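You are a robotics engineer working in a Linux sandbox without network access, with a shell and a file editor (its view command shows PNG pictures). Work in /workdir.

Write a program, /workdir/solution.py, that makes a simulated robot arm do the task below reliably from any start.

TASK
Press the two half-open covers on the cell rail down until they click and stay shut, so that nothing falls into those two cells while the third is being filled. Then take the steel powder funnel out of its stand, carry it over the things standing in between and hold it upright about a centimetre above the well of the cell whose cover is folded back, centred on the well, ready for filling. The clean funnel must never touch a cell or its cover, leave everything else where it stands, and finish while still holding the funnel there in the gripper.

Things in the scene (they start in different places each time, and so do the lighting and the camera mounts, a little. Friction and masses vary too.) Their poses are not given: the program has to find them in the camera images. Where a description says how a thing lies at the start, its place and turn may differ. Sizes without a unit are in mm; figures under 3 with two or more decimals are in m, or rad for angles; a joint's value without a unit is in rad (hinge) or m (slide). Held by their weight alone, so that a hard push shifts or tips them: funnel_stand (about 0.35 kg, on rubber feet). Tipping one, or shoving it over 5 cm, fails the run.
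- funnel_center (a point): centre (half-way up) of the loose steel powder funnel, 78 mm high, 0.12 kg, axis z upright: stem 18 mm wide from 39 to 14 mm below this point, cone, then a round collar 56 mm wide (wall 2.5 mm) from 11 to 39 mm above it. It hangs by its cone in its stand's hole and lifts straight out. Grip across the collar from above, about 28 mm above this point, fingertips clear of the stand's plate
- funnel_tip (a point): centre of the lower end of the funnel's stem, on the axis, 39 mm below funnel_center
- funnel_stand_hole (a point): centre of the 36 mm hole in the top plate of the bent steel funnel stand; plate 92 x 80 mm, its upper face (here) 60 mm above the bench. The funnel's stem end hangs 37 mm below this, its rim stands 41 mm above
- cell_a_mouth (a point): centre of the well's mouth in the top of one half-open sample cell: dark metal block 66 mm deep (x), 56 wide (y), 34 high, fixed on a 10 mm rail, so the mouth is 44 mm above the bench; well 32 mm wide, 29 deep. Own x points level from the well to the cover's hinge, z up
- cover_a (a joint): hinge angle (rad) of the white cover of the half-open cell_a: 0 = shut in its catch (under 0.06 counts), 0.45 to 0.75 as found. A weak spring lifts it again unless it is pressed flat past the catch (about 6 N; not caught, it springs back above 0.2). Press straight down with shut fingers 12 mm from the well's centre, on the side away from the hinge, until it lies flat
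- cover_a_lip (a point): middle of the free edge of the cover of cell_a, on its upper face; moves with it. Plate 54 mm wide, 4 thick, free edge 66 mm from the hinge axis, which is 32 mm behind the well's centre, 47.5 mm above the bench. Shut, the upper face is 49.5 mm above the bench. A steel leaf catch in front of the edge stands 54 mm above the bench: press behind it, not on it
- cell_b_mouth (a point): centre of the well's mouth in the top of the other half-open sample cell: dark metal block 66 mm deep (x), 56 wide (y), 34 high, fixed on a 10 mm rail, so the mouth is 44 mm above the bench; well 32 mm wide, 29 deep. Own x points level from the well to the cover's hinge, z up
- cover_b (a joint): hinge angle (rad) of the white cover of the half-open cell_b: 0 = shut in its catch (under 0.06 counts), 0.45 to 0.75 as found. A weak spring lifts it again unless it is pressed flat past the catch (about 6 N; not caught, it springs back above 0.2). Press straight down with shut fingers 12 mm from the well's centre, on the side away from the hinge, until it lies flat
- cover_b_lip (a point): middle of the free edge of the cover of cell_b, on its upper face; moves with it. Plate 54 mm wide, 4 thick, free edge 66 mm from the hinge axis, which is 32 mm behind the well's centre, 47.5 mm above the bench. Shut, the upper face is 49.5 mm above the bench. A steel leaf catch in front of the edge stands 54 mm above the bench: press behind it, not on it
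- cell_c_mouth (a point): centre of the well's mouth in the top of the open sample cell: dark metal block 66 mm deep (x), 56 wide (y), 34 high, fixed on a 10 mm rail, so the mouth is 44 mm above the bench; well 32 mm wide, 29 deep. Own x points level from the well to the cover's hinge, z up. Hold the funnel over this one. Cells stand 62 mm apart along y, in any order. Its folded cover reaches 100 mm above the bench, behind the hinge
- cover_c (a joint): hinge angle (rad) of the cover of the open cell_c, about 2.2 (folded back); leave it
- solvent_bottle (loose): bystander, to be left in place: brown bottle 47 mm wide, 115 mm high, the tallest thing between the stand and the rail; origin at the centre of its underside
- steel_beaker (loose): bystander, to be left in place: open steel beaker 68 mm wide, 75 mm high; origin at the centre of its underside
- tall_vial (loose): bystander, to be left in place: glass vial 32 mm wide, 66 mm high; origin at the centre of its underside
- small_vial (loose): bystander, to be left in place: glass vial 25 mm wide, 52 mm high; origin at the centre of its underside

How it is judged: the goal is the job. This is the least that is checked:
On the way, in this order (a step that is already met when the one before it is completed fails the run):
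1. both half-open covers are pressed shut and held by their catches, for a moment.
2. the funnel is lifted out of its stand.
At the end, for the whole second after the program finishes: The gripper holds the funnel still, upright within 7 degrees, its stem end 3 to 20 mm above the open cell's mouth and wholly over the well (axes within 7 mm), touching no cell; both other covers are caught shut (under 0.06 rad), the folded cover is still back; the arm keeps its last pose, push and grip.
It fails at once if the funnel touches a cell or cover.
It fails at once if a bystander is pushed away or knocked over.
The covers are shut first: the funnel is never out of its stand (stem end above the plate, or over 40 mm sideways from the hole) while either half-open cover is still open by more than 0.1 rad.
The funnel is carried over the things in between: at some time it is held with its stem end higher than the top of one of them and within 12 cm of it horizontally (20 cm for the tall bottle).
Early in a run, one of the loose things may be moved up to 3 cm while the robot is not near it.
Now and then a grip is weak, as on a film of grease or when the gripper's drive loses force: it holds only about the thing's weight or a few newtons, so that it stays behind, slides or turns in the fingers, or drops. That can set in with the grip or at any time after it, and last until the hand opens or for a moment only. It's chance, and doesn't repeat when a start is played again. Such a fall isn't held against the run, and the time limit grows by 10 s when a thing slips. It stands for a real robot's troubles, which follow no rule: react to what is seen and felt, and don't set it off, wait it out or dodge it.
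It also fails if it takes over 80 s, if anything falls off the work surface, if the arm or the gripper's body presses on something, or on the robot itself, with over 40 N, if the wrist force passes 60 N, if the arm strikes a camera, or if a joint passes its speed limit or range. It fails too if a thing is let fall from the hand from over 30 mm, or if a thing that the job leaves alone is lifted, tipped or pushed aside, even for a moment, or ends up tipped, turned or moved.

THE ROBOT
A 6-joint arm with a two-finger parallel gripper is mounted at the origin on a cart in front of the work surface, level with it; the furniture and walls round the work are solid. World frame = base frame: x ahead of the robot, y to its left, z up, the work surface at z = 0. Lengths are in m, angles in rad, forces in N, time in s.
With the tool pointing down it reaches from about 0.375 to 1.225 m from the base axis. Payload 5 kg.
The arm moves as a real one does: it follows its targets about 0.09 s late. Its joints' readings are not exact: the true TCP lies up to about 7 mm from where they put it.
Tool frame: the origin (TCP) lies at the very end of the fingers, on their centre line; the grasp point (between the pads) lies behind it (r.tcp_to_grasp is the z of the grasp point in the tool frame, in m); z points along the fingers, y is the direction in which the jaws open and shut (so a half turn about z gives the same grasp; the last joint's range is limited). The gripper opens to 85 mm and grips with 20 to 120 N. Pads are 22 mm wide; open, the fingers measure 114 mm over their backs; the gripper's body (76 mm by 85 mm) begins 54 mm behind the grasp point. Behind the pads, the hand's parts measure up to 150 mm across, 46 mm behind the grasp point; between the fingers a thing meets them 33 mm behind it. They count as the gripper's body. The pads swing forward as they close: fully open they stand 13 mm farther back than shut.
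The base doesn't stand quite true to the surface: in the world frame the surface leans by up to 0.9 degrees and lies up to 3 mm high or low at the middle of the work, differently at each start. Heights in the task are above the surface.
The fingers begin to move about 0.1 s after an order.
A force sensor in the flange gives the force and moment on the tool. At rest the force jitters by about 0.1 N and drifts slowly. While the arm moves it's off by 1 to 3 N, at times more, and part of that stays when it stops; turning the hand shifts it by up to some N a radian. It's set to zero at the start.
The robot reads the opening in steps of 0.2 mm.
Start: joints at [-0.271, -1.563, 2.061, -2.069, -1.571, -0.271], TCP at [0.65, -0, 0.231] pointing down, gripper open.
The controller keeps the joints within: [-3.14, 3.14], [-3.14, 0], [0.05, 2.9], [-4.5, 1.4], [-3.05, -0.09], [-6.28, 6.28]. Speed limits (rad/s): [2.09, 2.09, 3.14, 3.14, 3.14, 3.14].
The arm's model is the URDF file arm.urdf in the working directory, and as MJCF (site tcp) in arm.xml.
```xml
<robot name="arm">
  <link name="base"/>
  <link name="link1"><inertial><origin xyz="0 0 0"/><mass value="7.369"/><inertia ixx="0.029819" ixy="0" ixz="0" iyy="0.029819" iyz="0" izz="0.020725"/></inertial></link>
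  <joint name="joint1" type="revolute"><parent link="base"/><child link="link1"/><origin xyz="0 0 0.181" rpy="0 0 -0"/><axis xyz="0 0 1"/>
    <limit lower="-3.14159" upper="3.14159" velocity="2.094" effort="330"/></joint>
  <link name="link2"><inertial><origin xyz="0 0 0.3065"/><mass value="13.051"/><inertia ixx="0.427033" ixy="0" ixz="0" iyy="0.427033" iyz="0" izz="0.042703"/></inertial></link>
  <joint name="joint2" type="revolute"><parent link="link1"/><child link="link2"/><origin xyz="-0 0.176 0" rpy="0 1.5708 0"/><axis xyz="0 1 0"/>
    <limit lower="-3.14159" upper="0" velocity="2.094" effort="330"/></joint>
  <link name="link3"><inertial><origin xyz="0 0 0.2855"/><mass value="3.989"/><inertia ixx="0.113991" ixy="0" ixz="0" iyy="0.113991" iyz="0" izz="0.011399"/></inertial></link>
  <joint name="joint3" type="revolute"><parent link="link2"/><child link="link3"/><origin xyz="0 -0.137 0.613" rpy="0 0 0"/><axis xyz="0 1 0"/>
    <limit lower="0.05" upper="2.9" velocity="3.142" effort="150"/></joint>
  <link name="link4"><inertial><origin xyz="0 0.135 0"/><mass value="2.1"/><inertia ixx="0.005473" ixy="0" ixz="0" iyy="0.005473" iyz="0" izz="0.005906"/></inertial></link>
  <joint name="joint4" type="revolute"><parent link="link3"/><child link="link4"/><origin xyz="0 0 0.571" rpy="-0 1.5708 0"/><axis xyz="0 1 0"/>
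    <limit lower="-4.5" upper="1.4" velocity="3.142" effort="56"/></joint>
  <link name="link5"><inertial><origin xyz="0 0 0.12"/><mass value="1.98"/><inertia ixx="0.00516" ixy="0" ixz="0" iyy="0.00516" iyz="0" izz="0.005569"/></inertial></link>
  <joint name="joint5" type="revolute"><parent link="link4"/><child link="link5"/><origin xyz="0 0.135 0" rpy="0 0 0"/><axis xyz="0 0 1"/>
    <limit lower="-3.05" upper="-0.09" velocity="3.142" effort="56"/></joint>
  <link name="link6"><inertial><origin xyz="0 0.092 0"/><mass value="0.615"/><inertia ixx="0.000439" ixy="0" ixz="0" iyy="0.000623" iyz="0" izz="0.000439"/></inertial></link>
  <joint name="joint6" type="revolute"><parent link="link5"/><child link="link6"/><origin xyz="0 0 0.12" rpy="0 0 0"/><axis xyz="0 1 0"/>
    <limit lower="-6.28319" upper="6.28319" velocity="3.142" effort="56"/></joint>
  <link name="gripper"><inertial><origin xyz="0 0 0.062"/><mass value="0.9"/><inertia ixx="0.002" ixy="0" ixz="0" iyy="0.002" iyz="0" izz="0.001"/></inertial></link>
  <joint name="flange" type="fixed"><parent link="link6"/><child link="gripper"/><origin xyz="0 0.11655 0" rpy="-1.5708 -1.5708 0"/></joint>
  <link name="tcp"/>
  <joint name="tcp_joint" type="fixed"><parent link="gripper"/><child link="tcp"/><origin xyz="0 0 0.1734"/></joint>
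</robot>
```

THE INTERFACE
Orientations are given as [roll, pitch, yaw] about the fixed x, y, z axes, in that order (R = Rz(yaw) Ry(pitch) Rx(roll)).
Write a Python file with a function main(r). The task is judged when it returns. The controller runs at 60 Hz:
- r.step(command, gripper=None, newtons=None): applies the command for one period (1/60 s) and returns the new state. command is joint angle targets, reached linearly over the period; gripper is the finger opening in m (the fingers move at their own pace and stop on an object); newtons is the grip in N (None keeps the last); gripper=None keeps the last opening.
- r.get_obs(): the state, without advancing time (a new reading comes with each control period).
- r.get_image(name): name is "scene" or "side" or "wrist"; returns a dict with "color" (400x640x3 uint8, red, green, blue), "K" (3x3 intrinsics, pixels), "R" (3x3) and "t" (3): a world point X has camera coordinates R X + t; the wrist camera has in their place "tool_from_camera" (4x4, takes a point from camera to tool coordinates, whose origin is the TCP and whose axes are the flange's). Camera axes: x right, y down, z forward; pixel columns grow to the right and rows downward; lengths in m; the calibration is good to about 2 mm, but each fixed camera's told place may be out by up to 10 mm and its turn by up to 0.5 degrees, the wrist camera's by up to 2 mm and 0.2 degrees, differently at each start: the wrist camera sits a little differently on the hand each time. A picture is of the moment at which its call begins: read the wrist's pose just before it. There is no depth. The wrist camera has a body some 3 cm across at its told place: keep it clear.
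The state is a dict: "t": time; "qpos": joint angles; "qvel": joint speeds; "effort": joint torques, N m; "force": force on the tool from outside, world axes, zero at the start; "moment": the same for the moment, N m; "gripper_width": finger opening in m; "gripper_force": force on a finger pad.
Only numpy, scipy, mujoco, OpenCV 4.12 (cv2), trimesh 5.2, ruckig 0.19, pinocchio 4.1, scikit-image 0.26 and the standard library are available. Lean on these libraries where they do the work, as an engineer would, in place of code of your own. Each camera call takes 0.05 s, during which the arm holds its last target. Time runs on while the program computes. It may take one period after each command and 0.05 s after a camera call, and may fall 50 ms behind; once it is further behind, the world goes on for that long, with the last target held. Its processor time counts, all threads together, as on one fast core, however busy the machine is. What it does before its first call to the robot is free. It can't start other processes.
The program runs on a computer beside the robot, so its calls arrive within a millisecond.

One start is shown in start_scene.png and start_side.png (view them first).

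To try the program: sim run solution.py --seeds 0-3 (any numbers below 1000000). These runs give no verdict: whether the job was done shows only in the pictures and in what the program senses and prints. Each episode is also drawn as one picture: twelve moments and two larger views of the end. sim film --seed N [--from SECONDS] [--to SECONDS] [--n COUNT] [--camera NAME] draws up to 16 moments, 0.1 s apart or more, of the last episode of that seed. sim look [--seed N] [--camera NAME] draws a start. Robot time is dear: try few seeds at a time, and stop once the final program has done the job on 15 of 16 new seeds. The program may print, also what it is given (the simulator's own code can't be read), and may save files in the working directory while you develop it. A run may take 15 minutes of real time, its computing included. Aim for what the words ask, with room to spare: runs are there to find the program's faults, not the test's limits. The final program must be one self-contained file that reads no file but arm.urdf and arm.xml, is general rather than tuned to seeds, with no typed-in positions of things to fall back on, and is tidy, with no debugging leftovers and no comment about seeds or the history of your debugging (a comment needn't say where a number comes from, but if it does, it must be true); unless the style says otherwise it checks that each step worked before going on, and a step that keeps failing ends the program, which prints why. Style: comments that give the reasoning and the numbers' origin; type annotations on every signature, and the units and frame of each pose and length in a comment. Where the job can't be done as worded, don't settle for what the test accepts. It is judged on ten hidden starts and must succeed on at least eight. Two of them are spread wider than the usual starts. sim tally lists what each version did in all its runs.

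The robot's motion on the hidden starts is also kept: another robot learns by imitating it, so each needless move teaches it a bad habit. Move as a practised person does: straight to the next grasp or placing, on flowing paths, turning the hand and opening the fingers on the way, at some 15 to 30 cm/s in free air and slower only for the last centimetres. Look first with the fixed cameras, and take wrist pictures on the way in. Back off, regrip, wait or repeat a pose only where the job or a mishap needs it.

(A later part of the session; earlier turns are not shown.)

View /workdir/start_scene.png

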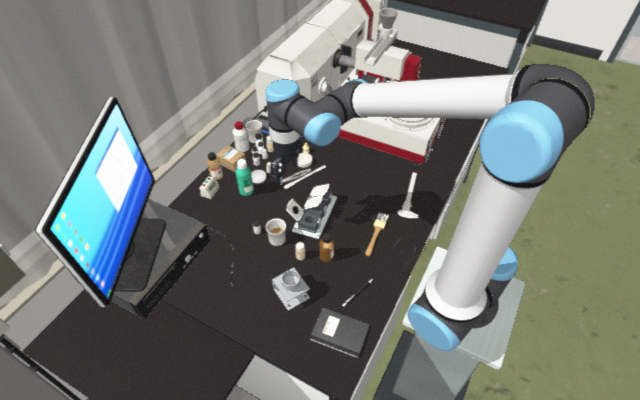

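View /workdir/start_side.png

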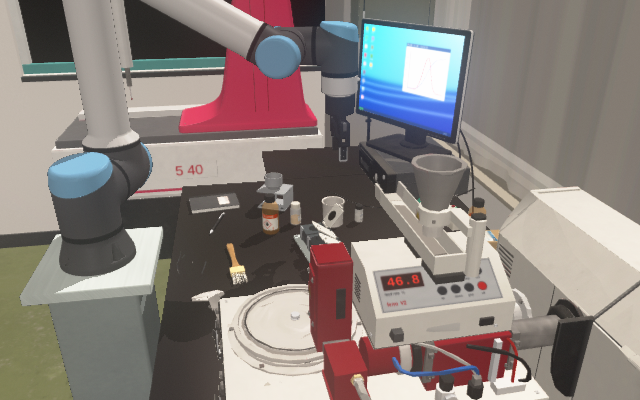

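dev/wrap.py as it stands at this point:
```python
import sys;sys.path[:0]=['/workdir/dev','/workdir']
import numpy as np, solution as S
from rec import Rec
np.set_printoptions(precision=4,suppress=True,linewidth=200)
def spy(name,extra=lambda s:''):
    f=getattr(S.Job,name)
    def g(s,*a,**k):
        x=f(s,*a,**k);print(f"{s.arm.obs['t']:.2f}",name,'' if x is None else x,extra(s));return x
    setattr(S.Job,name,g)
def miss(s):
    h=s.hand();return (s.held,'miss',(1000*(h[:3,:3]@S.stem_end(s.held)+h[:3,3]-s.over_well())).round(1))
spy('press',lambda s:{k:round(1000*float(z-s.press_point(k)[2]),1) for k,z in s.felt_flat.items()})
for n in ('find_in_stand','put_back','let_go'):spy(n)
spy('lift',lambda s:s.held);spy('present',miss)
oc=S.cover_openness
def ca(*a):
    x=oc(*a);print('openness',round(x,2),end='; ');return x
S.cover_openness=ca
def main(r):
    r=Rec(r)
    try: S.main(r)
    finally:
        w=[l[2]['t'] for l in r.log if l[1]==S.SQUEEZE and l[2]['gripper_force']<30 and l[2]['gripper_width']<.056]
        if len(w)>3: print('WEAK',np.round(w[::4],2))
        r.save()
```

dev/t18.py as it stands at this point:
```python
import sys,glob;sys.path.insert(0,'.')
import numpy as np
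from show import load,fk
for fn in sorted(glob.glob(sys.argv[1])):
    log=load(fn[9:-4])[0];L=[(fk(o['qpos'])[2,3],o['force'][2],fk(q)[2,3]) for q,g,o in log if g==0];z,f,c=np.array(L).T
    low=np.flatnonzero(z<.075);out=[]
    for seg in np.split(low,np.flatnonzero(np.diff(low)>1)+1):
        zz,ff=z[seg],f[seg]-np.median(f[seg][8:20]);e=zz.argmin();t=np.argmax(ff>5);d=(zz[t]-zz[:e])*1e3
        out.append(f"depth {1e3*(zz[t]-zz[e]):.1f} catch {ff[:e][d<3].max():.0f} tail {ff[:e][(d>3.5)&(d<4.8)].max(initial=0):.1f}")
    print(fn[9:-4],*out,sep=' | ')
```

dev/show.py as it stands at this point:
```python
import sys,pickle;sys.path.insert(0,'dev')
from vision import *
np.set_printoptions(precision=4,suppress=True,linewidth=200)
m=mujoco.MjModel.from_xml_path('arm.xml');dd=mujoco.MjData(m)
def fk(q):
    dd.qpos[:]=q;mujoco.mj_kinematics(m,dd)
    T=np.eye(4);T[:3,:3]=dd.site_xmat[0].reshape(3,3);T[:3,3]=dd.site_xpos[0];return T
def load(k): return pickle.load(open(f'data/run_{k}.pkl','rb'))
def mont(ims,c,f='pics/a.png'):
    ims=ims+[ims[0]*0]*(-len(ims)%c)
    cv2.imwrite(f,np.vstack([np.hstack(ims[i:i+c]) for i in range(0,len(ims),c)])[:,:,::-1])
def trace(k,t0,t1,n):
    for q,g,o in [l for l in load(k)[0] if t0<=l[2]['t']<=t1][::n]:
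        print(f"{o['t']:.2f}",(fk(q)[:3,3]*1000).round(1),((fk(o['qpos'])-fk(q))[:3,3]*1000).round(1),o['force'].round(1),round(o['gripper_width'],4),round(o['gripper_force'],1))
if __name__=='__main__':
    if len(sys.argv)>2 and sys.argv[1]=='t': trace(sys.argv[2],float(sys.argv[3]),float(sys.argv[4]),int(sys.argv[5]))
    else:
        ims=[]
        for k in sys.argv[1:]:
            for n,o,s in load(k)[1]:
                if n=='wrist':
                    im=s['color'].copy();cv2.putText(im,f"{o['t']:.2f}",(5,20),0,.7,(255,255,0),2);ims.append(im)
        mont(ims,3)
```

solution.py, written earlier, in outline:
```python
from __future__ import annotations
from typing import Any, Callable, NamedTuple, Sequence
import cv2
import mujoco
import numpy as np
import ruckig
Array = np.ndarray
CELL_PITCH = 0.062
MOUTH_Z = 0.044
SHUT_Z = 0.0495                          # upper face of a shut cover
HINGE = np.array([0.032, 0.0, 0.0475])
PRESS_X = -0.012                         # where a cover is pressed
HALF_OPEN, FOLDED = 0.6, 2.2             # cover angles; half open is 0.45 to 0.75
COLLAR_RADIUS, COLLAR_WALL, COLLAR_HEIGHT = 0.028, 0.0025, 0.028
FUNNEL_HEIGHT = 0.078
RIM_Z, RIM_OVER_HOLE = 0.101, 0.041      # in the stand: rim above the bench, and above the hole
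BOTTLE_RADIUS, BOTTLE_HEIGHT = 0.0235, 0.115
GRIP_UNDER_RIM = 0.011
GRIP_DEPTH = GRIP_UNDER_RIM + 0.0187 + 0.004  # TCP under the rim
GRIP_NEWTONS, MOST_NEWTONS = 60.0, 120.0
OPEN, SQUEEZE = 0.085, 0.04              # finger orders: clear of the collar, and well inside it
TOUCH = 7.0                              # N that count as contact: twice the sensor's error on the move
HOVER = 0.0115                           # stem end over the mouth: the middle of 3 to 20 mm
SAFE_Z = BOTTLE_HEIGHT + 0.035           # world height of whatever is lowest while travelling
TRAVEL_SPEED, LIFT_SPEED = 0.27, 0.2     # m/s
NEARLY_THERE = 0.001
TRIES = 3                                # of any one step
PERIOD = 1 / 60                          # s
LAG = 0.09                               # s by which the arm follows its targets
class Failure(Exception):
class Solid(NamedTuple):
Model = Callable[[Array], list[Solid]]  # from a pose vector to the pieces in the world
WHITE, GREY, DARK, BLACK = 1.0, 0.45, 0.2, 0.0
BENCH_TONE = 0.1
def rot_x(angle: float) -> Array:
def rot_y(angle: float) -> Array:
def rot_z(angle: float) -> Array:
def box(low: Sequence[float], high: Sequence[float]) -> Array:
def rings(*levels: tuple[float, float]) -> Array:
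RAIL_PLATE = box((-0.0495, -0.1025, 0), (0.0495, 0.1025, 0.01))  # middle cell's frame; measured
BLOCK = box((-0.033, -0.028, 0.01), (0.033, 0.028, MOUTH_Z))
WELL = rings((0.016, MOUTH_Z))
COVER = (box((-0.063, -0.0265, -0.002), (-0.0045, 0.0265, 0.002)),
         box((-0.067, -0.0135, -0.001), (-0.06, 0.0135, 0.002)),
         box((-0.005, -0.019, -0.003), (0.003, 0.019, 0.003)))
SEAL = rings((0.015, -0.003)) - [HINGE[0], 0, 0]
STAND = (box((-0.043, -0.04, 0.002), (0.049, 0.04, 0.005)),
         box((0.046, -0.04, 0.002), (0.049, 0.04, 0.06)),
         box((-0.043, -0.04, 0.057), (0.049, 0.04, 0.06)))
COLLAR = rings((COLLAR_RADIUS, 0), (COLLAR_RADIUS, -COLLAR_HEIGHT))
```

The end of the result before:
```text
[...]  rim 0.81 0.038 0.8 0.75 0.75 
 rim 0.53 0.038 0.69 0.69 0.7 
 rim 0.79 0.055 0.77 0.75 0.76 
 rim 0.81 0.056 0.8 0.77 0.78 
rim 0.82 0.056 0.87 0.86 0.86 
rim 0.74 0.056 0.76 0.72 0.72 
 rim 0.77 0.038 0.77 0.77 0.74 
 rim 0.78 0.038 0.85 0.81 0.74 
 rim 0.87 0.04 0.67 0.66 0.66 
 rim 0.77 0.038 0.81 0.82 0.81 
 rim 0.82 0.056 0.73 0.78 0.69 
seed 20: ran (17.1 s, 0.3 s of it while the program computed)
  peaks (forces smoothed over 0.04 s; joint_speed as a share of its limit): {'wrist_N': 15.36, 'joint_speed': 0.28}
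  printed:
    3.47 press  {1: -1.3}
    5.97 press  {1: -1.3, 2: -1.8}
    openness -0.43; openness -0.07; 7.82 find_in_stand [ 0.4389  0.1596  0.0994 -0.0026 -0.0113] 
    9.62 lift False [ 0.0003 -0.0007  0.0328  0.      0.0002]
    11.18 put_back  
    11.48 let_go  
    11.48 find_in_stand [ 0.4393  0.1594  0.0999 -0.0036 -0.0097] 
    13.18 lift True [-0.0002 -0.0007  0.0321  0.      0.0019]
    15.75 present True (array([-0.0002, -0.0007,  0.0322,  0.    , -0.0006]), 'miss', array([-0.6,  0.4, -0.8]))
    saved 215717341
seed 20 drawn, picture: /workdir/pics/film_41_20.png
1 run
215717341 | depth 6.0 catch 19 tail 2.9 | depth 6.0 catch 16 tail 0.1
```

```bash
cd /workdir; python - <<'E'
import ast
s=open('solution.py').read();t=ast.parse(s)
for n in ast.walk(t):
    if isinstance(n,ast.FunctionDef) and (n.returns is None or any(a.annotation is None and a.arg!='self' for a in n.args.args)): print('unannotated',n.name)
import re,collections
c=collections.Counter(re.findall(r'\w+',s))
print([n.name for n in ast.walk(t) if isinstance(n,ast.FunctionDef) and c[n.name]<2],[w for w in c if w.isupper() and len(w)>3 and c[w]<2])
E
grep -n "print(" solution.py; awk 'length>115' solution.py; md5sum solution.py; mkdir -p old; mv data/run_* old/; sim run dev/wrap.py --seeds 100-107 | grep -v drawn;  python dev/t18.py 'data/run_*'
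```

```text
['main'] ['COLOR_RGB2GRAY', 'LINE_8', 'WARP_INVERSE_MAP', 'TM_CCORR', 'FILLED']
919:        print(f"Stopped: {failure}.")
79ef83e0145e4fd0520b31a9643c2b04  solution.py
seed 100: ran (15.0 s, 0.5 s of it while the program computed)
  peaks (forces smoothed over 0.04 s; joint_speed as a share of its limit): {'wrist_N': 16.8, 'joint_speed': 0.23}
  printed:
    3.52 press  {1: -0.0}
    5.90 press  {1: -0.0, 2: -0.1}
    openness -0.47; openness -0.21; 8.40 find_in_stand [ 0.5724  0.3105  0.1001 -0.0026  0.0134] 
    10.40 lift True [ 0.0005 -0.0003  0.0344  0.      0.0137]
    13.65 present True (array([ 0.0005, -0.0003,  0.0345,  0.    ,  0.0071]), 'miss', array([-0.1, -0.8,  0.7]))
    saved 215781183
seed 101: ran (14.31 s, 0.46 s of it while the program computed)
  peaks (forces smoothed over 0.04 s; joint_speed as a share of its limit): {'wrist_N': 16.04, 'joint_speed': 0.24}
  printed:
    3.34 press  {1: -1.1}
    5.83 press  {1: -1.1, 2: -1.5}
    openness -0.4; openness -0.03; 8.09 find_in_stand [ 0.5804  0.2843  0.0998  0.0055 -0.0328] 
    10.01 lift True [-0.0004 -0.0006  0.0325  0.     -0.0113]
    12.96 present True (array([-0.0004, -0.0006,  0.0326,  0.    , -0.0145]), 'miss', array([-0.2,  0.2, -0.3]))
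    saved 215770357
seed 102: ran (13.75 s, 0.7 s of it while the program computed)
  peaks (forces smoothed over 0.04 s; joint_speed as a share of its limit): {'wrist_N': 17.54, 'joint_speed': 0.23}
  printed:
    3.37 press  {0: 2.4}
    5.53 press  {0: 2.4, 1: 2.7}
    openness -0.86; openness -0.11; 7.98 find_in_stand [0.5044 0.3214 0.1005 0.0108 0.0019] 
    9.88 lift True [ 0.0005 -0.0002  0.0343  0.     -0.0021]
    12.40 present True (array([ 0.0004, -0.0002,  0.0341,  0.    , -0.0022]), 'miss', array([-0.6, -0. , -1. ]))
    saved 215773357
seed 103: ran (12.49 s, 0.51 s of it while the program computed)
  peaks (forces smoothed over 0.04 s; joint_speed as a share of its limit): {'wrist_N': 19.01, 'joint_speed': 0.22}
  printed:
    3.33 press  {0: 1.0}
    5.62 press  {0: 1.0, 1: 0.8}
    openness -0.87; openness -0.02; 7.34 find_in_stand [ 0.4068  0.1271  0.0977  0.0052 -0.0174] 
    9.28 lift True [ 0.0001 -0.0013  0.0331  0.     -0.0129]
    11.14 present True (array([ 0.0001, -0.0013,  0.0331,  0.    , -0.0116]), 'miss', array([-0.4, -0. , -0.4]))
    saved 215771049
seed 104: ran (13.35 s, 0.57 s of it while the program computed)
  peaks (forces smoothed over 0.04 s; joint_speed as a share of its limit): {'wrist_N': 14.99, 'joint_speed': 0.23}
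  printed:
    3.22 press  {0: 0.1}
    5.77 press  {0: 0.1, 2: 1.0}
    openness -0.88; openness -0.16; 7.70 find_in_stand [ 0.4628  0.293   0.105  -0.0033 -0.0057] 
    9.57 lift True [-0.      0.      0.0332  0.     -0.002 ]
    12.00 present True (array([-0.0001,  0.    ,  0.0331,  0.    , -0.0017]), 'miss', array([-0.2, -0.1,  0. ]))
    saved 215805042
seed 105: ran (17.88 s, 0.6 s of it while the program computed)
  peaks (forces smoothed over 0.04 s; joint_speed as a share of its limit): {'wrist_N': 17.67, 'joint_speed': 0.24}
  printed:
    3.50 press  {0: 0.6}
    6.08 press  {0: 0.6, 2: 0.3}
    openness -0.89; openness 0.03; 8.63 find_in_stand [ 0.5406  0.3937  0.1051 -0.0007 -0.0063] 
    10.32 lift False [-0.0001 -0.0023  0.0324  0.     -0.0063]
    11.77 put_back  
    12.07 let_go  
    12.07 find_in_stand [ 0.5406  0.3924  0.1053 -0.0271 -0.0218] 
    13.50 lift True [-0.0003 -0.0022  0.0336  0.     -0.0171]
    16.53 present True (array([-0.0004, -0.0023,  0.0335,  0.    , -0.0149]), 'miss', array([-0.3, -0.3, -0.3]))
    WEAK [ 9.97 10.03 10.1  10.17 10.23 10.3  10.42 10.48 10.55 10.62 10.68 10.75 10.82 10.88 10.95 11.02 11.08 11.15 11.22 11.28 11.35 11.42 11.48 11.55 11.62 11.68 11.75 15.68 15.75 15.82 15.88 15.95 16.02
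     16.08 16.15 16.22 16.28 16.35 16.42 16.48]
    saved 215830814
seed 106: ran (14.34 s, 0.41 s of it while the program computed)
  peaks (forces smoothed over 0.04 s; joint_speed as a share of its limit): {'wrist_N': 17.08, 'joint_speed': 0.26}
  printed:
    3.84 press  {0: -0.8}
    6.41 press  {0: -0.8, 2: 0.6}
    openness -0.88; openness -0.03; 8.51 find_in_stand [ 0.6083  0.1683  0.1037  0.0136 -0.0081] 
    10.38 lift True [ 0.0005 -0.0009  0.0342  0.     -0.0064]
    12.99 present True (array([ 0.0004, -0.0009,  0.0341,  0.    , -0.0012]), 'miss', array([-1.1,  0.5, -0.6]))
    saved 215816228
seed 107: ran (14.18 s, 0.38 s of it while the program computed)
  peaks (forces smoothed over 0.04 s; joint_speed as a share of its limit): {'wrist_N': 17.07, 'joint_speed': 0.24}
  printed:
    3.28 press  {0: 1.8}
    5.53 press  {0: 1.8, 1: 1.5}
    openness -0.89; openness -0.01; 8.00 find_in_stand [ 0.4695  0.2644  0.0988 -0.0037  0.005 ] 
    10.33 lift True [ 0.0001 -0.0011  0.0282  0.      0.0026]
    12.83 present True (array([ 0.0001, -0.0011,  0.0281,  0.    ,  0.006 ]), 'miss', array([-0. ,  0.3, -0.2]))
    WEAK [9.3]
    saved 215838952
8 run
215770357 | depth 6.1 catch 21 tail 1.6 | depth 6.0 catch 17 tail 1.4
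215771049 | depth 6.2 catch 24 tail 1.9 | depth 6.4 catch 22 tail 2.9
215773357 | depth 5.9 catch 17 tail 1.0 | depth 6.1 catch 17 tail 0.3
215781183 | depth 6.6 catch 19 tail 0.5 | depth 6.4 catch 15 tail 1.6
215805042 | depth 6.2 catch 16 tail 0.1 | depth 6.4 catch 16 tail 1.2
215816228 | depth 6.1 catch 15 tail 0.5 | depth 6.0 catch 19 tail 1.3
215830814 | depth 6.2 catch 22 tail 1.4 | depth 6.4 catch 19 tail 1.6
215838952 | depth 6.1 catch 18 tail 1.0 | depth 6.1 catch 19 tail 0.4
```

```bash
cd /workdir; python dev/show.py t 215830814 15.5 16.6 5; python dev/show.py t 215830814 9.8 10.4 4; ls -t pics | head -8
```

```bash
cd /workdir; cp pics/film_*_105.png pics/a.png; sim film --seed 105 --from 16.4 --to 17.9 --n 6 --camera wrist
```

View /workdir/pics/a.png

```text
15.50 [576.8 -72.6 192.3] [-0.6  7.7  1.7] [-0.1 -0.8 -1.3] 0.0538 67.0
15.63 [577.  -75.2 188.2] [-0.1  1.1  2.3] [-0.6  0.6 -1.5] 0.0542 33.8
15.72 [576.8 -74.5 182. ] [ 0.2 -0.7  5.8] [-1.  -0.1 -0. ] 0.0542 21.7
15.80 [576.6 -73.9 171.1] [ 0.4 -0.6 10.2] [-1.4 -1.9  1.1] 0.0544 21.0
15.88 [576.6 -73.9 158.7] [ 0.2 -0.1 12.2] [-0.6 -0.1 -1. ] 0.0544 21.0
15.97 [576.6 -73.9 146.2] [ 0.  -0.  12.3] [-0.1  1.1 -1.2] 0.0544 21.0
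16.05 [576.6 -73.9 133.7] [-0.   0.  12.3] [-0.1 -0.1 -0.1] 0.0544 21.0
16.13 [576.6 -73.9 121.2] [-0.   0.  12.2] [-0.5  0.7 -0.6] 0.0544 21.0
16.22 [576.6 -73.9 110.6] [-0.1  0.  10.4] [-1.2  0.3 -0.4] 0.0544 21.0
16.30 [576.6 -73.9 105.2] [-0.2  0.1  5.7] [-0.5  0.4 -3.6] 0.0544 21.0
16.38 [576.6 -73.9 104.2] [-0.4  0.1  1.2] [-0.7 -0.1 -1.2] 0.0544 21.0
16.47 [576.6 -73.9 104.2] [-0.3  0.1 -0.2] [-0.2 -0.3 -0.5] 0.0544 21.0
9.80 [540.5 393.6  80.8] [-0.1 -0.1 -6.7] [ 0.1  0.6 -1.8] 0.0538 58.4
9.87 [540.5 393.6  90.5] [ -0.4  -0.2 -11.3] [-0.8 -0.4 -2.2] 0.0538 58.4
9.93 [540.5 393.6 103.1] [ -0.4  -0.2 -15. ] [-0.6 -0.4 -3.1] 0.0542 31.3
10.00 [540.5 393.6 116.4] [ -0.3  -0.1 -16.5] [ 0.1 -1.  -1.8] 0.0542 29.6
10.07 [540.5 393.6 128.4] [ -0.1  -0.1 -15.4] [ 0.5 -0.6 -1. ] 0.0542 29.5
10.13 [540.5 393.6 137.3] [  0.1   0.  -12. ] [-1.4 -0.5  0.4] 0.0542 29.5
10.20 [540.5 393.6 142.6] [ 0.2  0.1 -7.5] [-0.2 -0.6  0.2] 0.0542 29.4
10.27 [540.5 393.6 144.6] [ 0.3  0.1 -3.2] [-0.7  0.3 -0.1] 0.0542 29.4
10.38 [540.5 393.6 144.8] [0.1 0.1 0. ] [-0.5  0.3 -1.5] 0.0542 29.5
film_49_107.png
film_49_106.png
film_49_105.png
film_49_104.png
film_49_103.png
film_49_102.png
film_49_101.png
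film_49_100.png
```

```text
picture: /workdir/pics/part_0_105.png
```

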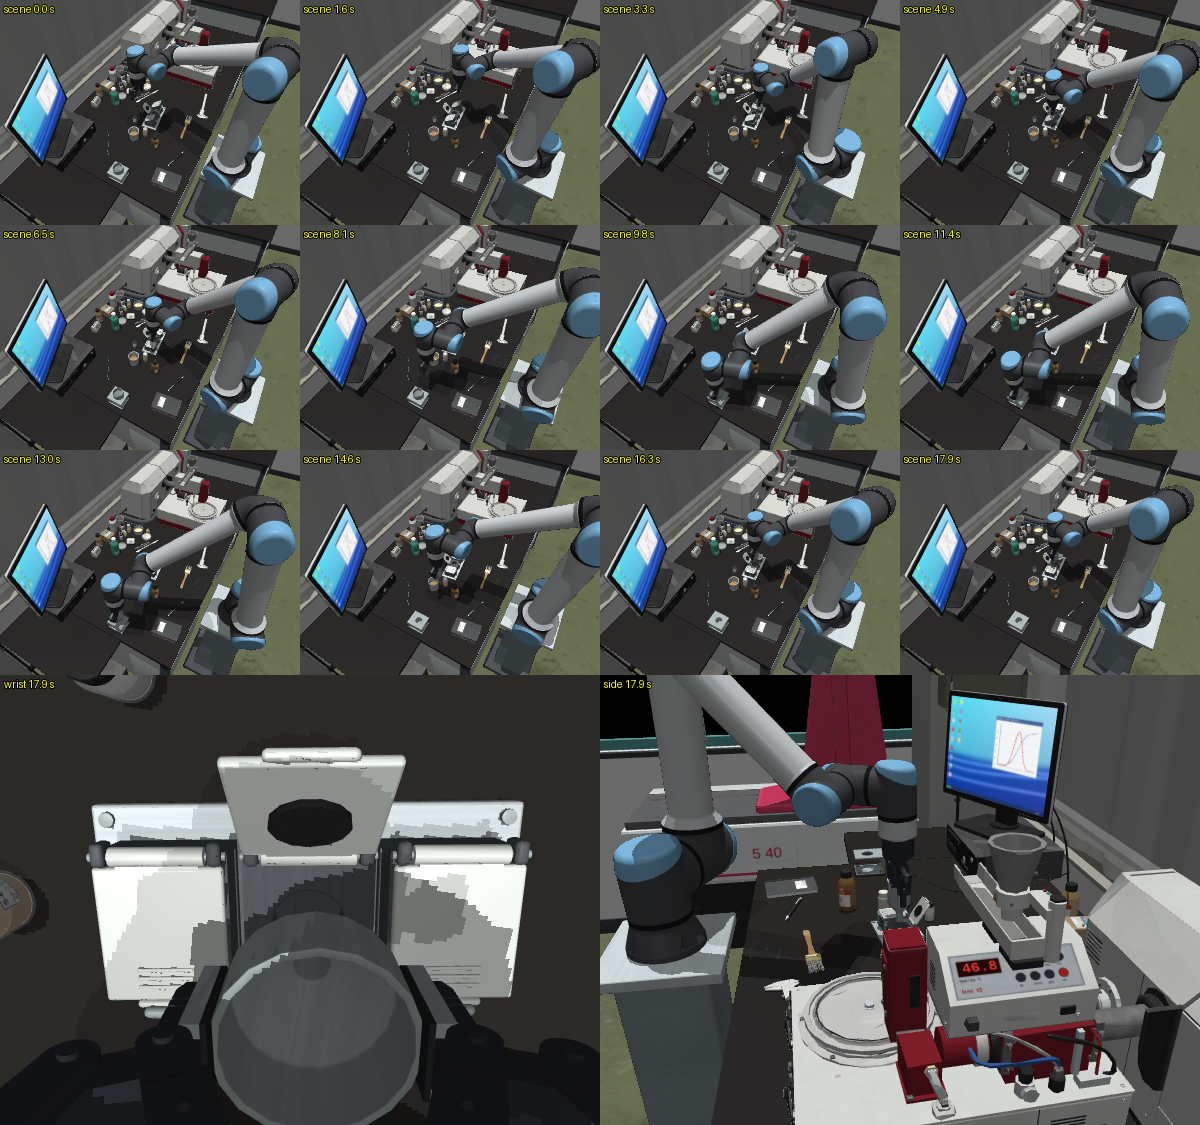

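```bash
cd /workdir; mv data/run_* old/; sim run dev/wrap.py --seeds 108-115 | grep -v drawn;  python dev/t18.py 'data/run_*'; cat > dev/ends.py <<'E'
import cv2,glob,numpy as np,sys
ims=[]
for k in sys.argv[1:]:
    im=cv2.imread(sorted(glob.glob(f'pics/film_*_{k}.png'))[-1]);a=np.hstack([cv2.resize(im[675:,:600],(333,250)),cv2.resize(im[830:1010,810:980],(167,250))]) if 0 else np.hstack([cv2.resize(im[675:,:600],(293,220)),cv2.resize(im[830:1010,810:980],(207,220))]);cv2.putText(a,k,(5,45),0,.7,(0,255,255),2);ims.append(a)
cv2.imwrite('pics/a.png',np.vstack([np.hstack(ims[i:i+4]) for i in range(0,len(ims),4)]))
E
python dev/ends.py $(seq 100 115)
```

View /workdir/pics/a.png

```text
seed 108: ran (16.07 s, 0.37 s of it while the program computed)
  peaks (forces smoothed over 0.04 s; joint_speed as a share of its limit): {'wrist_N': 15.06, 'joint_speed': 0.29}
  printed:
    3.95 press  {0: 1.7}
    6.18 press  {0: 1.7, 1: 1.7}
    openness -0.84; openness 0.0; 9.48 find_in_stand [ 0.4607  0.3891  0.1041  0.0032 -0.0206] 
    11.35 lift True [ 0.0002 -0.0003  0.0343  0.     -0.0217]
    14.72 present True (array([ 0.    , -0.0003,  0.0341,  0.    , -0.0169]), 'miss', array([-0.5,  0.3, -0.8]))
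    saved 215929472
seed 109: ran (13.96 s, 0.36 s of it while the program computed)
  peaks (forces smoothed over 0.04 s; joint_speed as a share of its limit): {'wrist_N': 16.71, 'joint_speed': 0.23}
  printed:
    3.02 press  {1: -0.1}
    5.46 press  {1: -0.1, 2: -0.8}
    openness -0.46; openness -0.04; 7.74 find_in_stand [ 0.5984  0.367   0.1002 -0.0234 -0.0156] 
    9.64 lift True [-0.0005 -0.0023  0.0335  0.      0.0025]
    12.61 present True (array([-0.0005, -0.0023,  0.0335,  0.    ,  0.0044]), 'miss', array([-0.3, -0.2,  0.2]))
    saved 215924491
seed 110: ran (16.14 s, 0.34 s of it while the program computed)
  peaks (forces smoothed over 0.04 s; joint_speed as a share of its limit): {'wrist_N': 16.48, 'joint_speed': 0.23}
  printed:
    3.86 press  {0: -0.9}
    6.28 press  {0: -0.9, 1: -0.6}
    openness -0.82; openness -0.03; 9.59 find_in_stand [ 0.6006  0.3862  0.1044  0.0086 -0.0029] 
    11.46 lift True [ 0.0004 -0.0005  0.0345  0.     -0.0085]
    14.79 present True (array([ 0.0003, -0.0005,  0.0344,  0.    , -0.008 ]), 'miss', array([-0.2,  0.3, -0.8]))
    saved 215930417
seed 111: ran (15.37 s, 0.3 s of it while the program computed)
  peaks (forces smoothed over 0.04 s; joint_speed as a share of its limit): {'wrist_N': 17.92, 'joint_speed': 0.26}
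  printed:
    3.98 press  {0: -0.3}
    6.42 press  {0: -0.3, 1: -0.8}
    openness -0.88; openness -0.03; 9.27 find_in_stand [ 0.5518  0.2128  0.1024  0.0097 -0.0012] 
    11.17 lift True [ 0.0006 -0.0009  0.0334  0.     -0.0012]
    14.02 present True (array([ 0.0003, -0.0009,  0.0331,  0.    ,  0.0068]), 'miss', array([-0.3,  0.2, -0.4]))
    saved 215940631
seed 112: ran (16.32 s, 0.56 s of it while the program computed)
  peaks (forces smoothed over 0.04 s; joint_speed as a share of its limit): {'wrist_N': 16.75, 'joint_speed': 0.25}
  printed:
    4.06 press  {0: -1.2}
    6.86 press  {0: -1.2, 2: -2.4}
    openness -0.84; openness -0.06; 9.62 find_in_stand [0.5282 0.3133 0.0937 0.0314 0.0166] 
    11.69 lift True [ 0.0011 -0.0016  0.037   0.     -0.0117]
    14.97 present True (array([ 0.0011, -0.0016,  0.037 ,  0.    , -0.0111]), 'miss', array([-0. , -0.5, -1. ]))
    saved 215971021
seed 113: ran (12.39 s, 0.34 s of it while the program computed)
  peaks (forces smoothed over 0.04 s; joint_speed as a share of its limit): {'wrist_N': 16.12, 'joint_speed': 0.27}
  printed:
    3.38 press  {0: 0.9}
    5.66 press  {0: 0.9, 1: 1.0}
    openness -0.88; openness -0.03; 7.42 find_in_stand [ 0.5554  0.1412  0.1056 -0.0014 -0.0202] 
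    9.28 lift True [-0.0006 -0.0006  0.0323  0.     -0.0307]
    11.04 present True (array([-0.0007, -0.0006,  0.0322,  0.    , -0.03  ]), 'miss', array([-0.5, -0.2, -0.5]))
    saved 215976974
seed 114: ran (18.17 s, 0.46 s of it while the program computed)
  peaks (forces smoothed over 0.04 s; joint_speed as a share of its limit): {'wrist_N': 18.35, 'joint_speed': 0.26}
  printed:
    3.81 press  {1: 1.5}
    6.09 press  {1: 1.5, 2: 1.1}
    openness -0.45; openness -0.08; 8.76 find_in_stand [ 0.5281  0.2006  0.0963 -0.0064 -0.0102] 
    10.47 lift False [-0.0001 -0.0005  0.0337  0.     -0.0109]
    11.91 put_back  
    12.19 let_go  
    12.19 find_in_stand [ 0.5284  0.2005  0.0967 -0.0038  0.0115] 
    13.49 lift True [ 0.0003 -0.0005  0.0332  0.      0.0033]
    16.82 present True (array([ 0.0003, -0.0005,  0.0332,  0.    ,  0.0021]), 'miss', array([0.3, 0.2, 0. ]))
    saved 215979892
seed 115: ran (13.47 s, 0.39 s of it while the program computed)
  peaks (forces smoothed over 0.04 s; joint_speed as a share of its limit): {'wrist_N': 16.15, 'joint_speed': 0.22}
  printed:
    2.92 press  {1: 2.3}
    5.14 press  {1: 2.3, 2: 2.0}
    openness -0.54; openness -0.01; 7.21 find_in_stand [ 0.6002  0.3224  0.0974 -0.0074 -0.0025] 
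    9.29 lift True [-0.0001 -0.0004  0.0333  0.     -0.0016]
    12.12 present True (array([-0.0001, -0.0004,  0.0333,  0.    , -0.0021]), 'miss', array([-0.2,  0.3, -0.1]))
    saved 215979495
8 run
215924491 | depth 6.1 catch 20 tail 1.7 | depth 5.9 catch 20 tail 0.5
215929472 | depth 5.9 catch 17 tail 1.4 | depth 6.1 catch 15 tail 1.6
215930417 | depth 6.1 catch 16 tail 1.2 | depth 6.1 catch 16 tail 1.1
215940631 | depth 6.3 catch 20 tail 1.2 | depth 6.1 catch 23 tail 1.5
215971021 | depth 6.0 catch 20 tail 1.4 | depth 6.1 catch 15 tail 0.7
215976974 | depth 6.0 catch 18 tail 0.7 | depth 6.0 catch 16 tail 1.6
215979495 | depth 6.1 catch 17 tail 1.6 | depth 6.1 catch 16 tail 0.0
215979892 | depth 5.9 catch 21 tail 1.0 | depth 6.1 catch 20 tail 2.0
```

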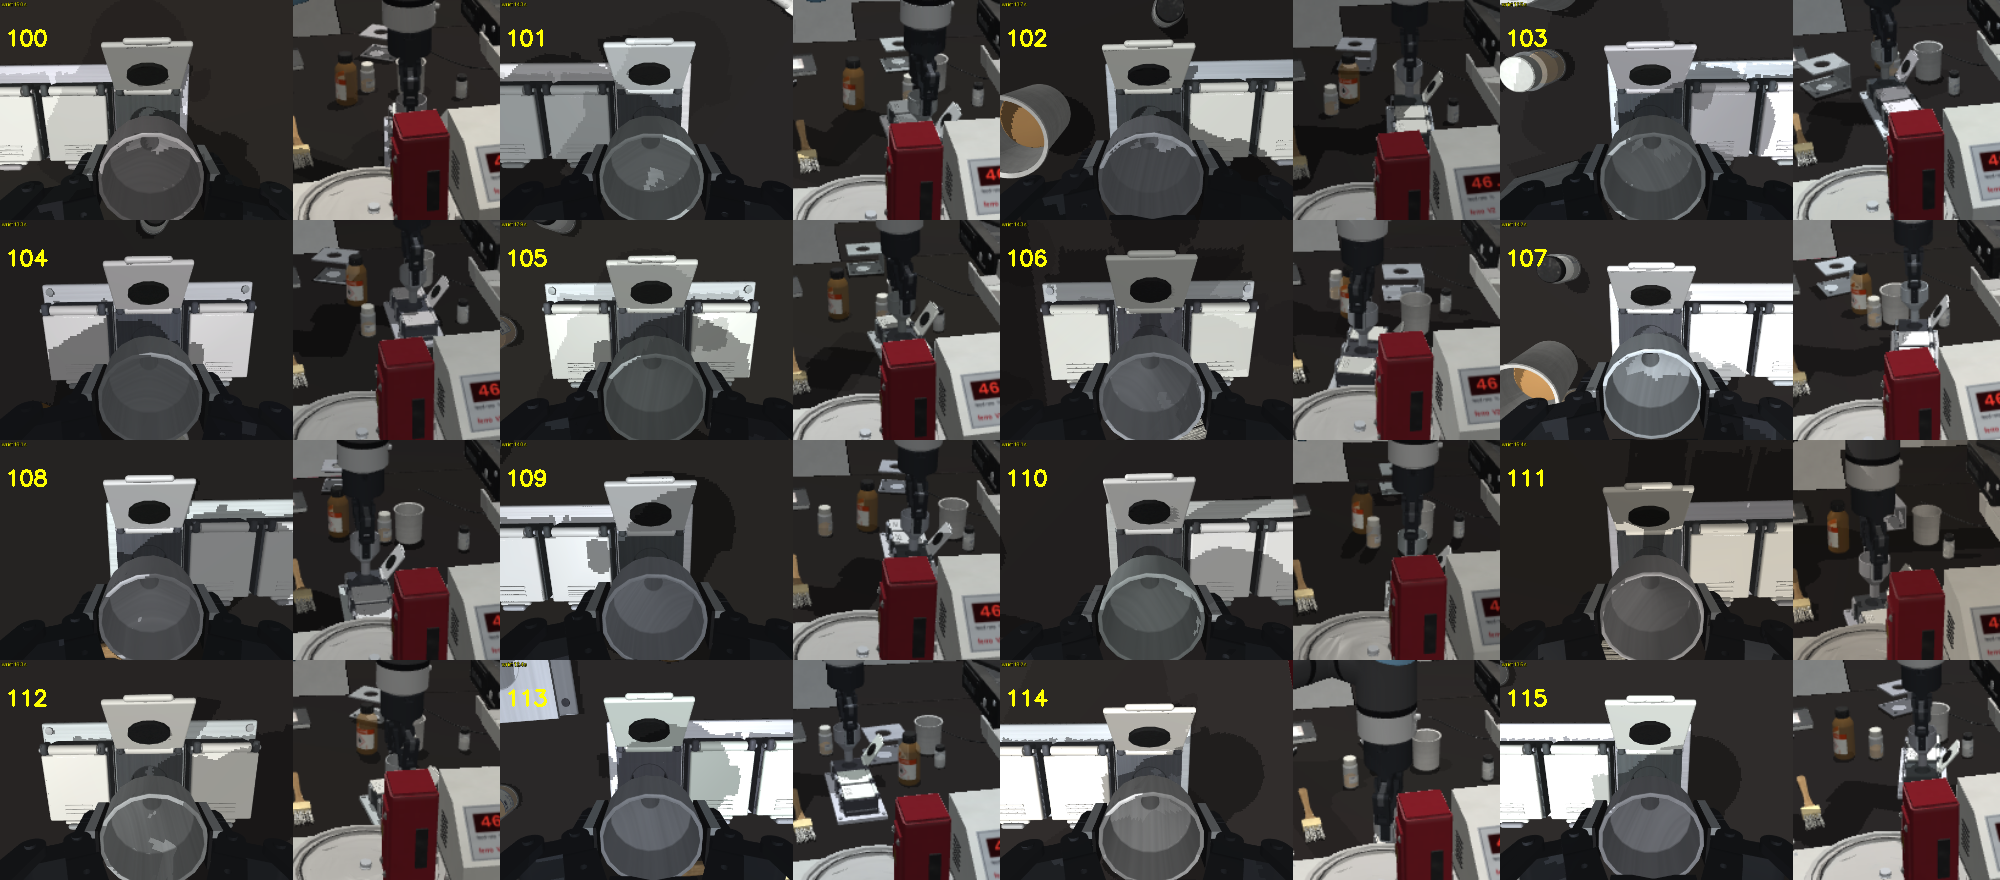

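```bash
cd /workdir; python dev/show.py t 215979892 9.7 10.5 6; mv old/run_215[78][0-9]* data/ ; rm data/run_215717341.pkl; cat > dev/t20.py <<'E'
import sys,glob;sys.path.insert(0,'.')
import solution as S, numpy as np
from show import load,fk
for fn in sorted(glob.glob('data/run_*')):
    log,sh=load(fn[9:-4]);b=S.spot_bottle(S.make_view(sh[0][2],None))
    P=np.array([fk(o['qpos'])[:3,3] for q,g,o in log]);F=np.array([np.linalg.norm(o['force']) for q,g,o in log]);G=np.array([l[1] for l in log]);d=np.linalg.norm(P[:,:2]-b[:2],axis=1)
    V=[S.make_view(s,fk(o['qpos'])) for n,o,s in sh];q=S.measure_rail(V[1],S.spot_rail(V[0]));c=q[4:]<1.5;q[4:][c]=.04
    print(fn[9:-4],'carry-bottle',d[(G==S.SQUEEZE)&(P[:,2]>.18)].min().round(3),'low-bottle',d[P[:,2]<.125].min().round(3),'free force',F[P[:,2]>.085].max().round(1),'covers',S.fit(V[-2],S.rail_model,q,(.005,.005,.005,.02,.2,.2,.2),(5,3,2,2),2)[1][4:][c].round(2))
E
python dev/t20.py; sim run solution.py --seeds 116; md5sum solution.py; rm -rf __pycache__
```

```text
9.71 [528.2 200.5  62.6] [-0.1 -0.  -0.1] [-0.4 -0.3 -0.2] 0.0658 0.0
9.81 [528.1 200.5  62.6] [0.3 0.2 0.1] [-1.6  3.7  4. ] 0.0554 62.3
9.91 [527.7 200.5  65.7] [ 0.4  0.2 -2.5] [ 0.5  2.5 -0.4] 0.0554 63.1
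10.01 [527.7 200.5  76.3] [-0.3 -0.  -9. ] [ 0.3  1.3 -2.6] 0.0554 63.4
10.11 [527.7 200.5  94.2] [ -0.4  -0.  -14.9] [ 0.5  0.8 -1.9] 0.0562 28.4
10.21 [527.7 200.5 113.5] [ -0.2  -0.  -15.9] [-0.2 -0.1 -1.3] 0.0563 27.5
10.31 [527.7 200.5 126.8] [  0.1   0.  -10.9] [ 0.3  0.5 -1.1] 0.0563 27.5
10.41 [527.7 200.5 132.2] [ 0.3  0.  -4.2] [-0.1 -0.7 -1.6] 0.0563 27.5
215770357 carry-bottle 0.114 low-bottle 0.138 free force 4.2 covers [-0.01 -0.02]
215771049 carry-bottle 0.153 low-bottle 0.17 free force 4.6 covers [ 0.01 -0.  ]
215773357 carry-bottle 0.088 low-bottle 0.167 free force 3.8 covers [-0.01 -0.  ]
215781183 carry-bottle 0.099 low-bottle 0.161 free force 4.9 covers [-0.01 -0.  ]
215805042 carry-bottle 0.035 low-bottle 0.106 free force 3.5 covers [ 0.01 -0.02]
215816228 carry-bottle 0.073 low-bottle 0.153 free force 3.9 covers [-0.04 -0.02]
215830814 carry-bottle 0.097 low-bottle 0.155 free force 4.2 covers [ 0.02 -0.03]
215838952 carry-bottle 0.008 low-bottle 0.144 free force 4.8 covers [0.02 0.01]
215924491 carry-bottle 0.082 low-bottle 0.112 free force 4.4 covers [-0.   -0.03]
215929472 carry-bottle 0.035 low-bottle 0.27 free force 4.3 covers [-0.02 -0.01]
215930417 carry-bottle 0.084 low-bottle 0.264 free force 4.3 covers [-0.02 -0.02]
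215940631 carry-bottle 0.09 low-bottle 0.161 free force 3.7 covers [-0.   -0.02]
215971021 carry-bottle 0.021 low-bottle 0.217 free force 4.5 covers [ 0.01 -0.03]
215976974 carry-bottle 0.118 low-bottle 0.136 free force 4.2 covers [-0.01 -0.  ]
215979495 carry-bottle 0.144 low-bottle 0.153 free force 4.8 covers [-0.   -0.01]
215979892 carry-bottle 0.006 low-bottle 0.116 free force 4.0 covers [-0.01 -0.03]
seed 116: ran (15.0 s, 0.37 s of it while the program computed)
  peaks (forces smoothed over 0.04 s; joint_speed as a share of its limit): {'wrist_N': 17.53, 'joint_speed': 0.27}
seed 116 drawn, picture: /workdir/pics/film_58_116.png
1 run
79ef83e0145e4fd0520b31a9643c2b04  solution.py
```

View /workdir/pics/film_58_116.png

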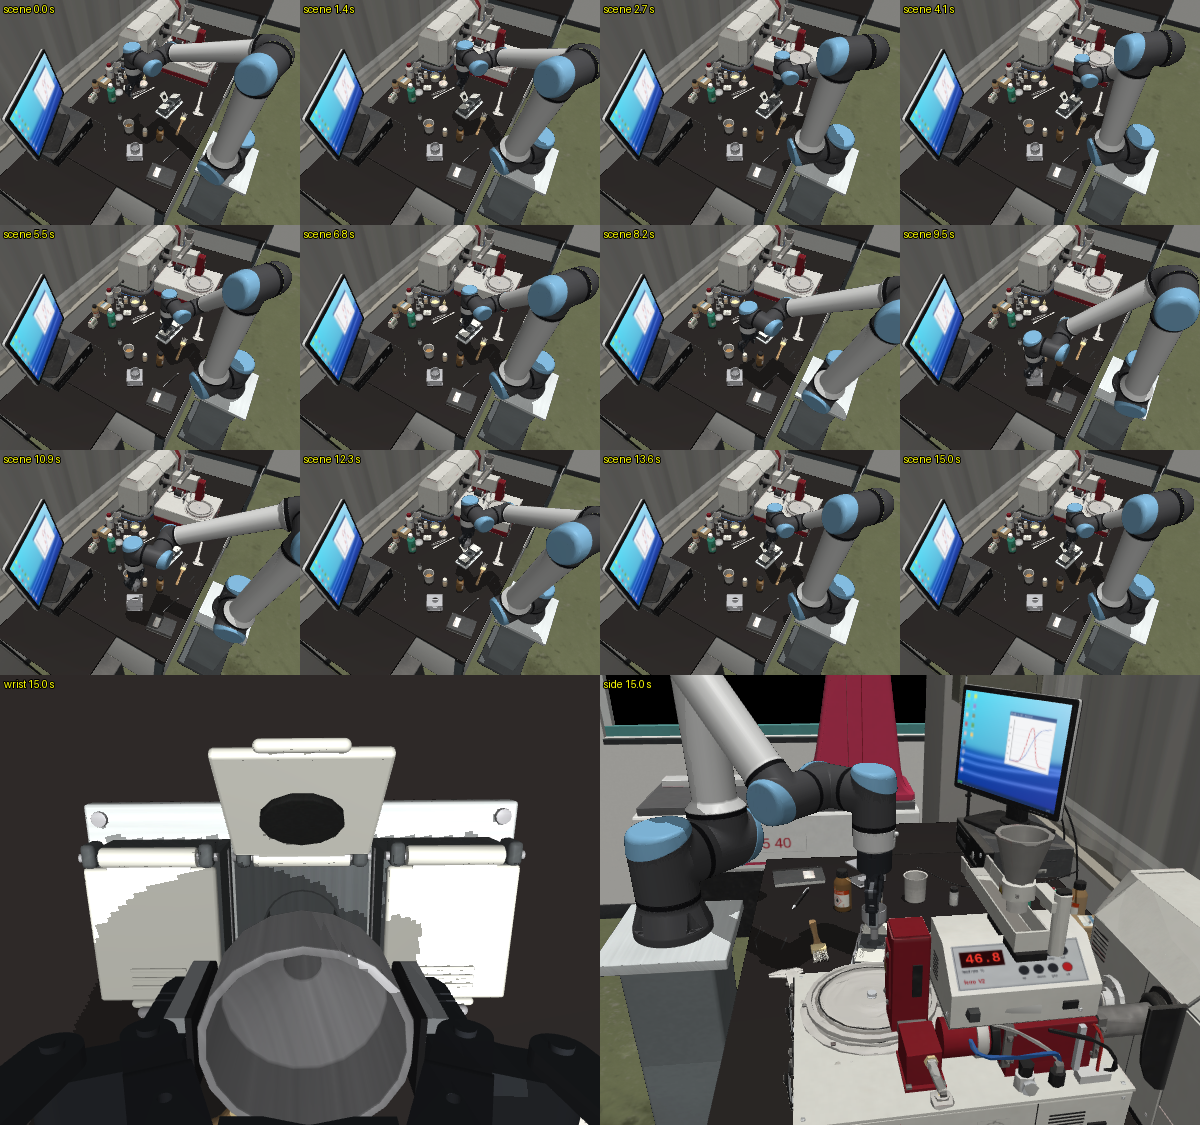

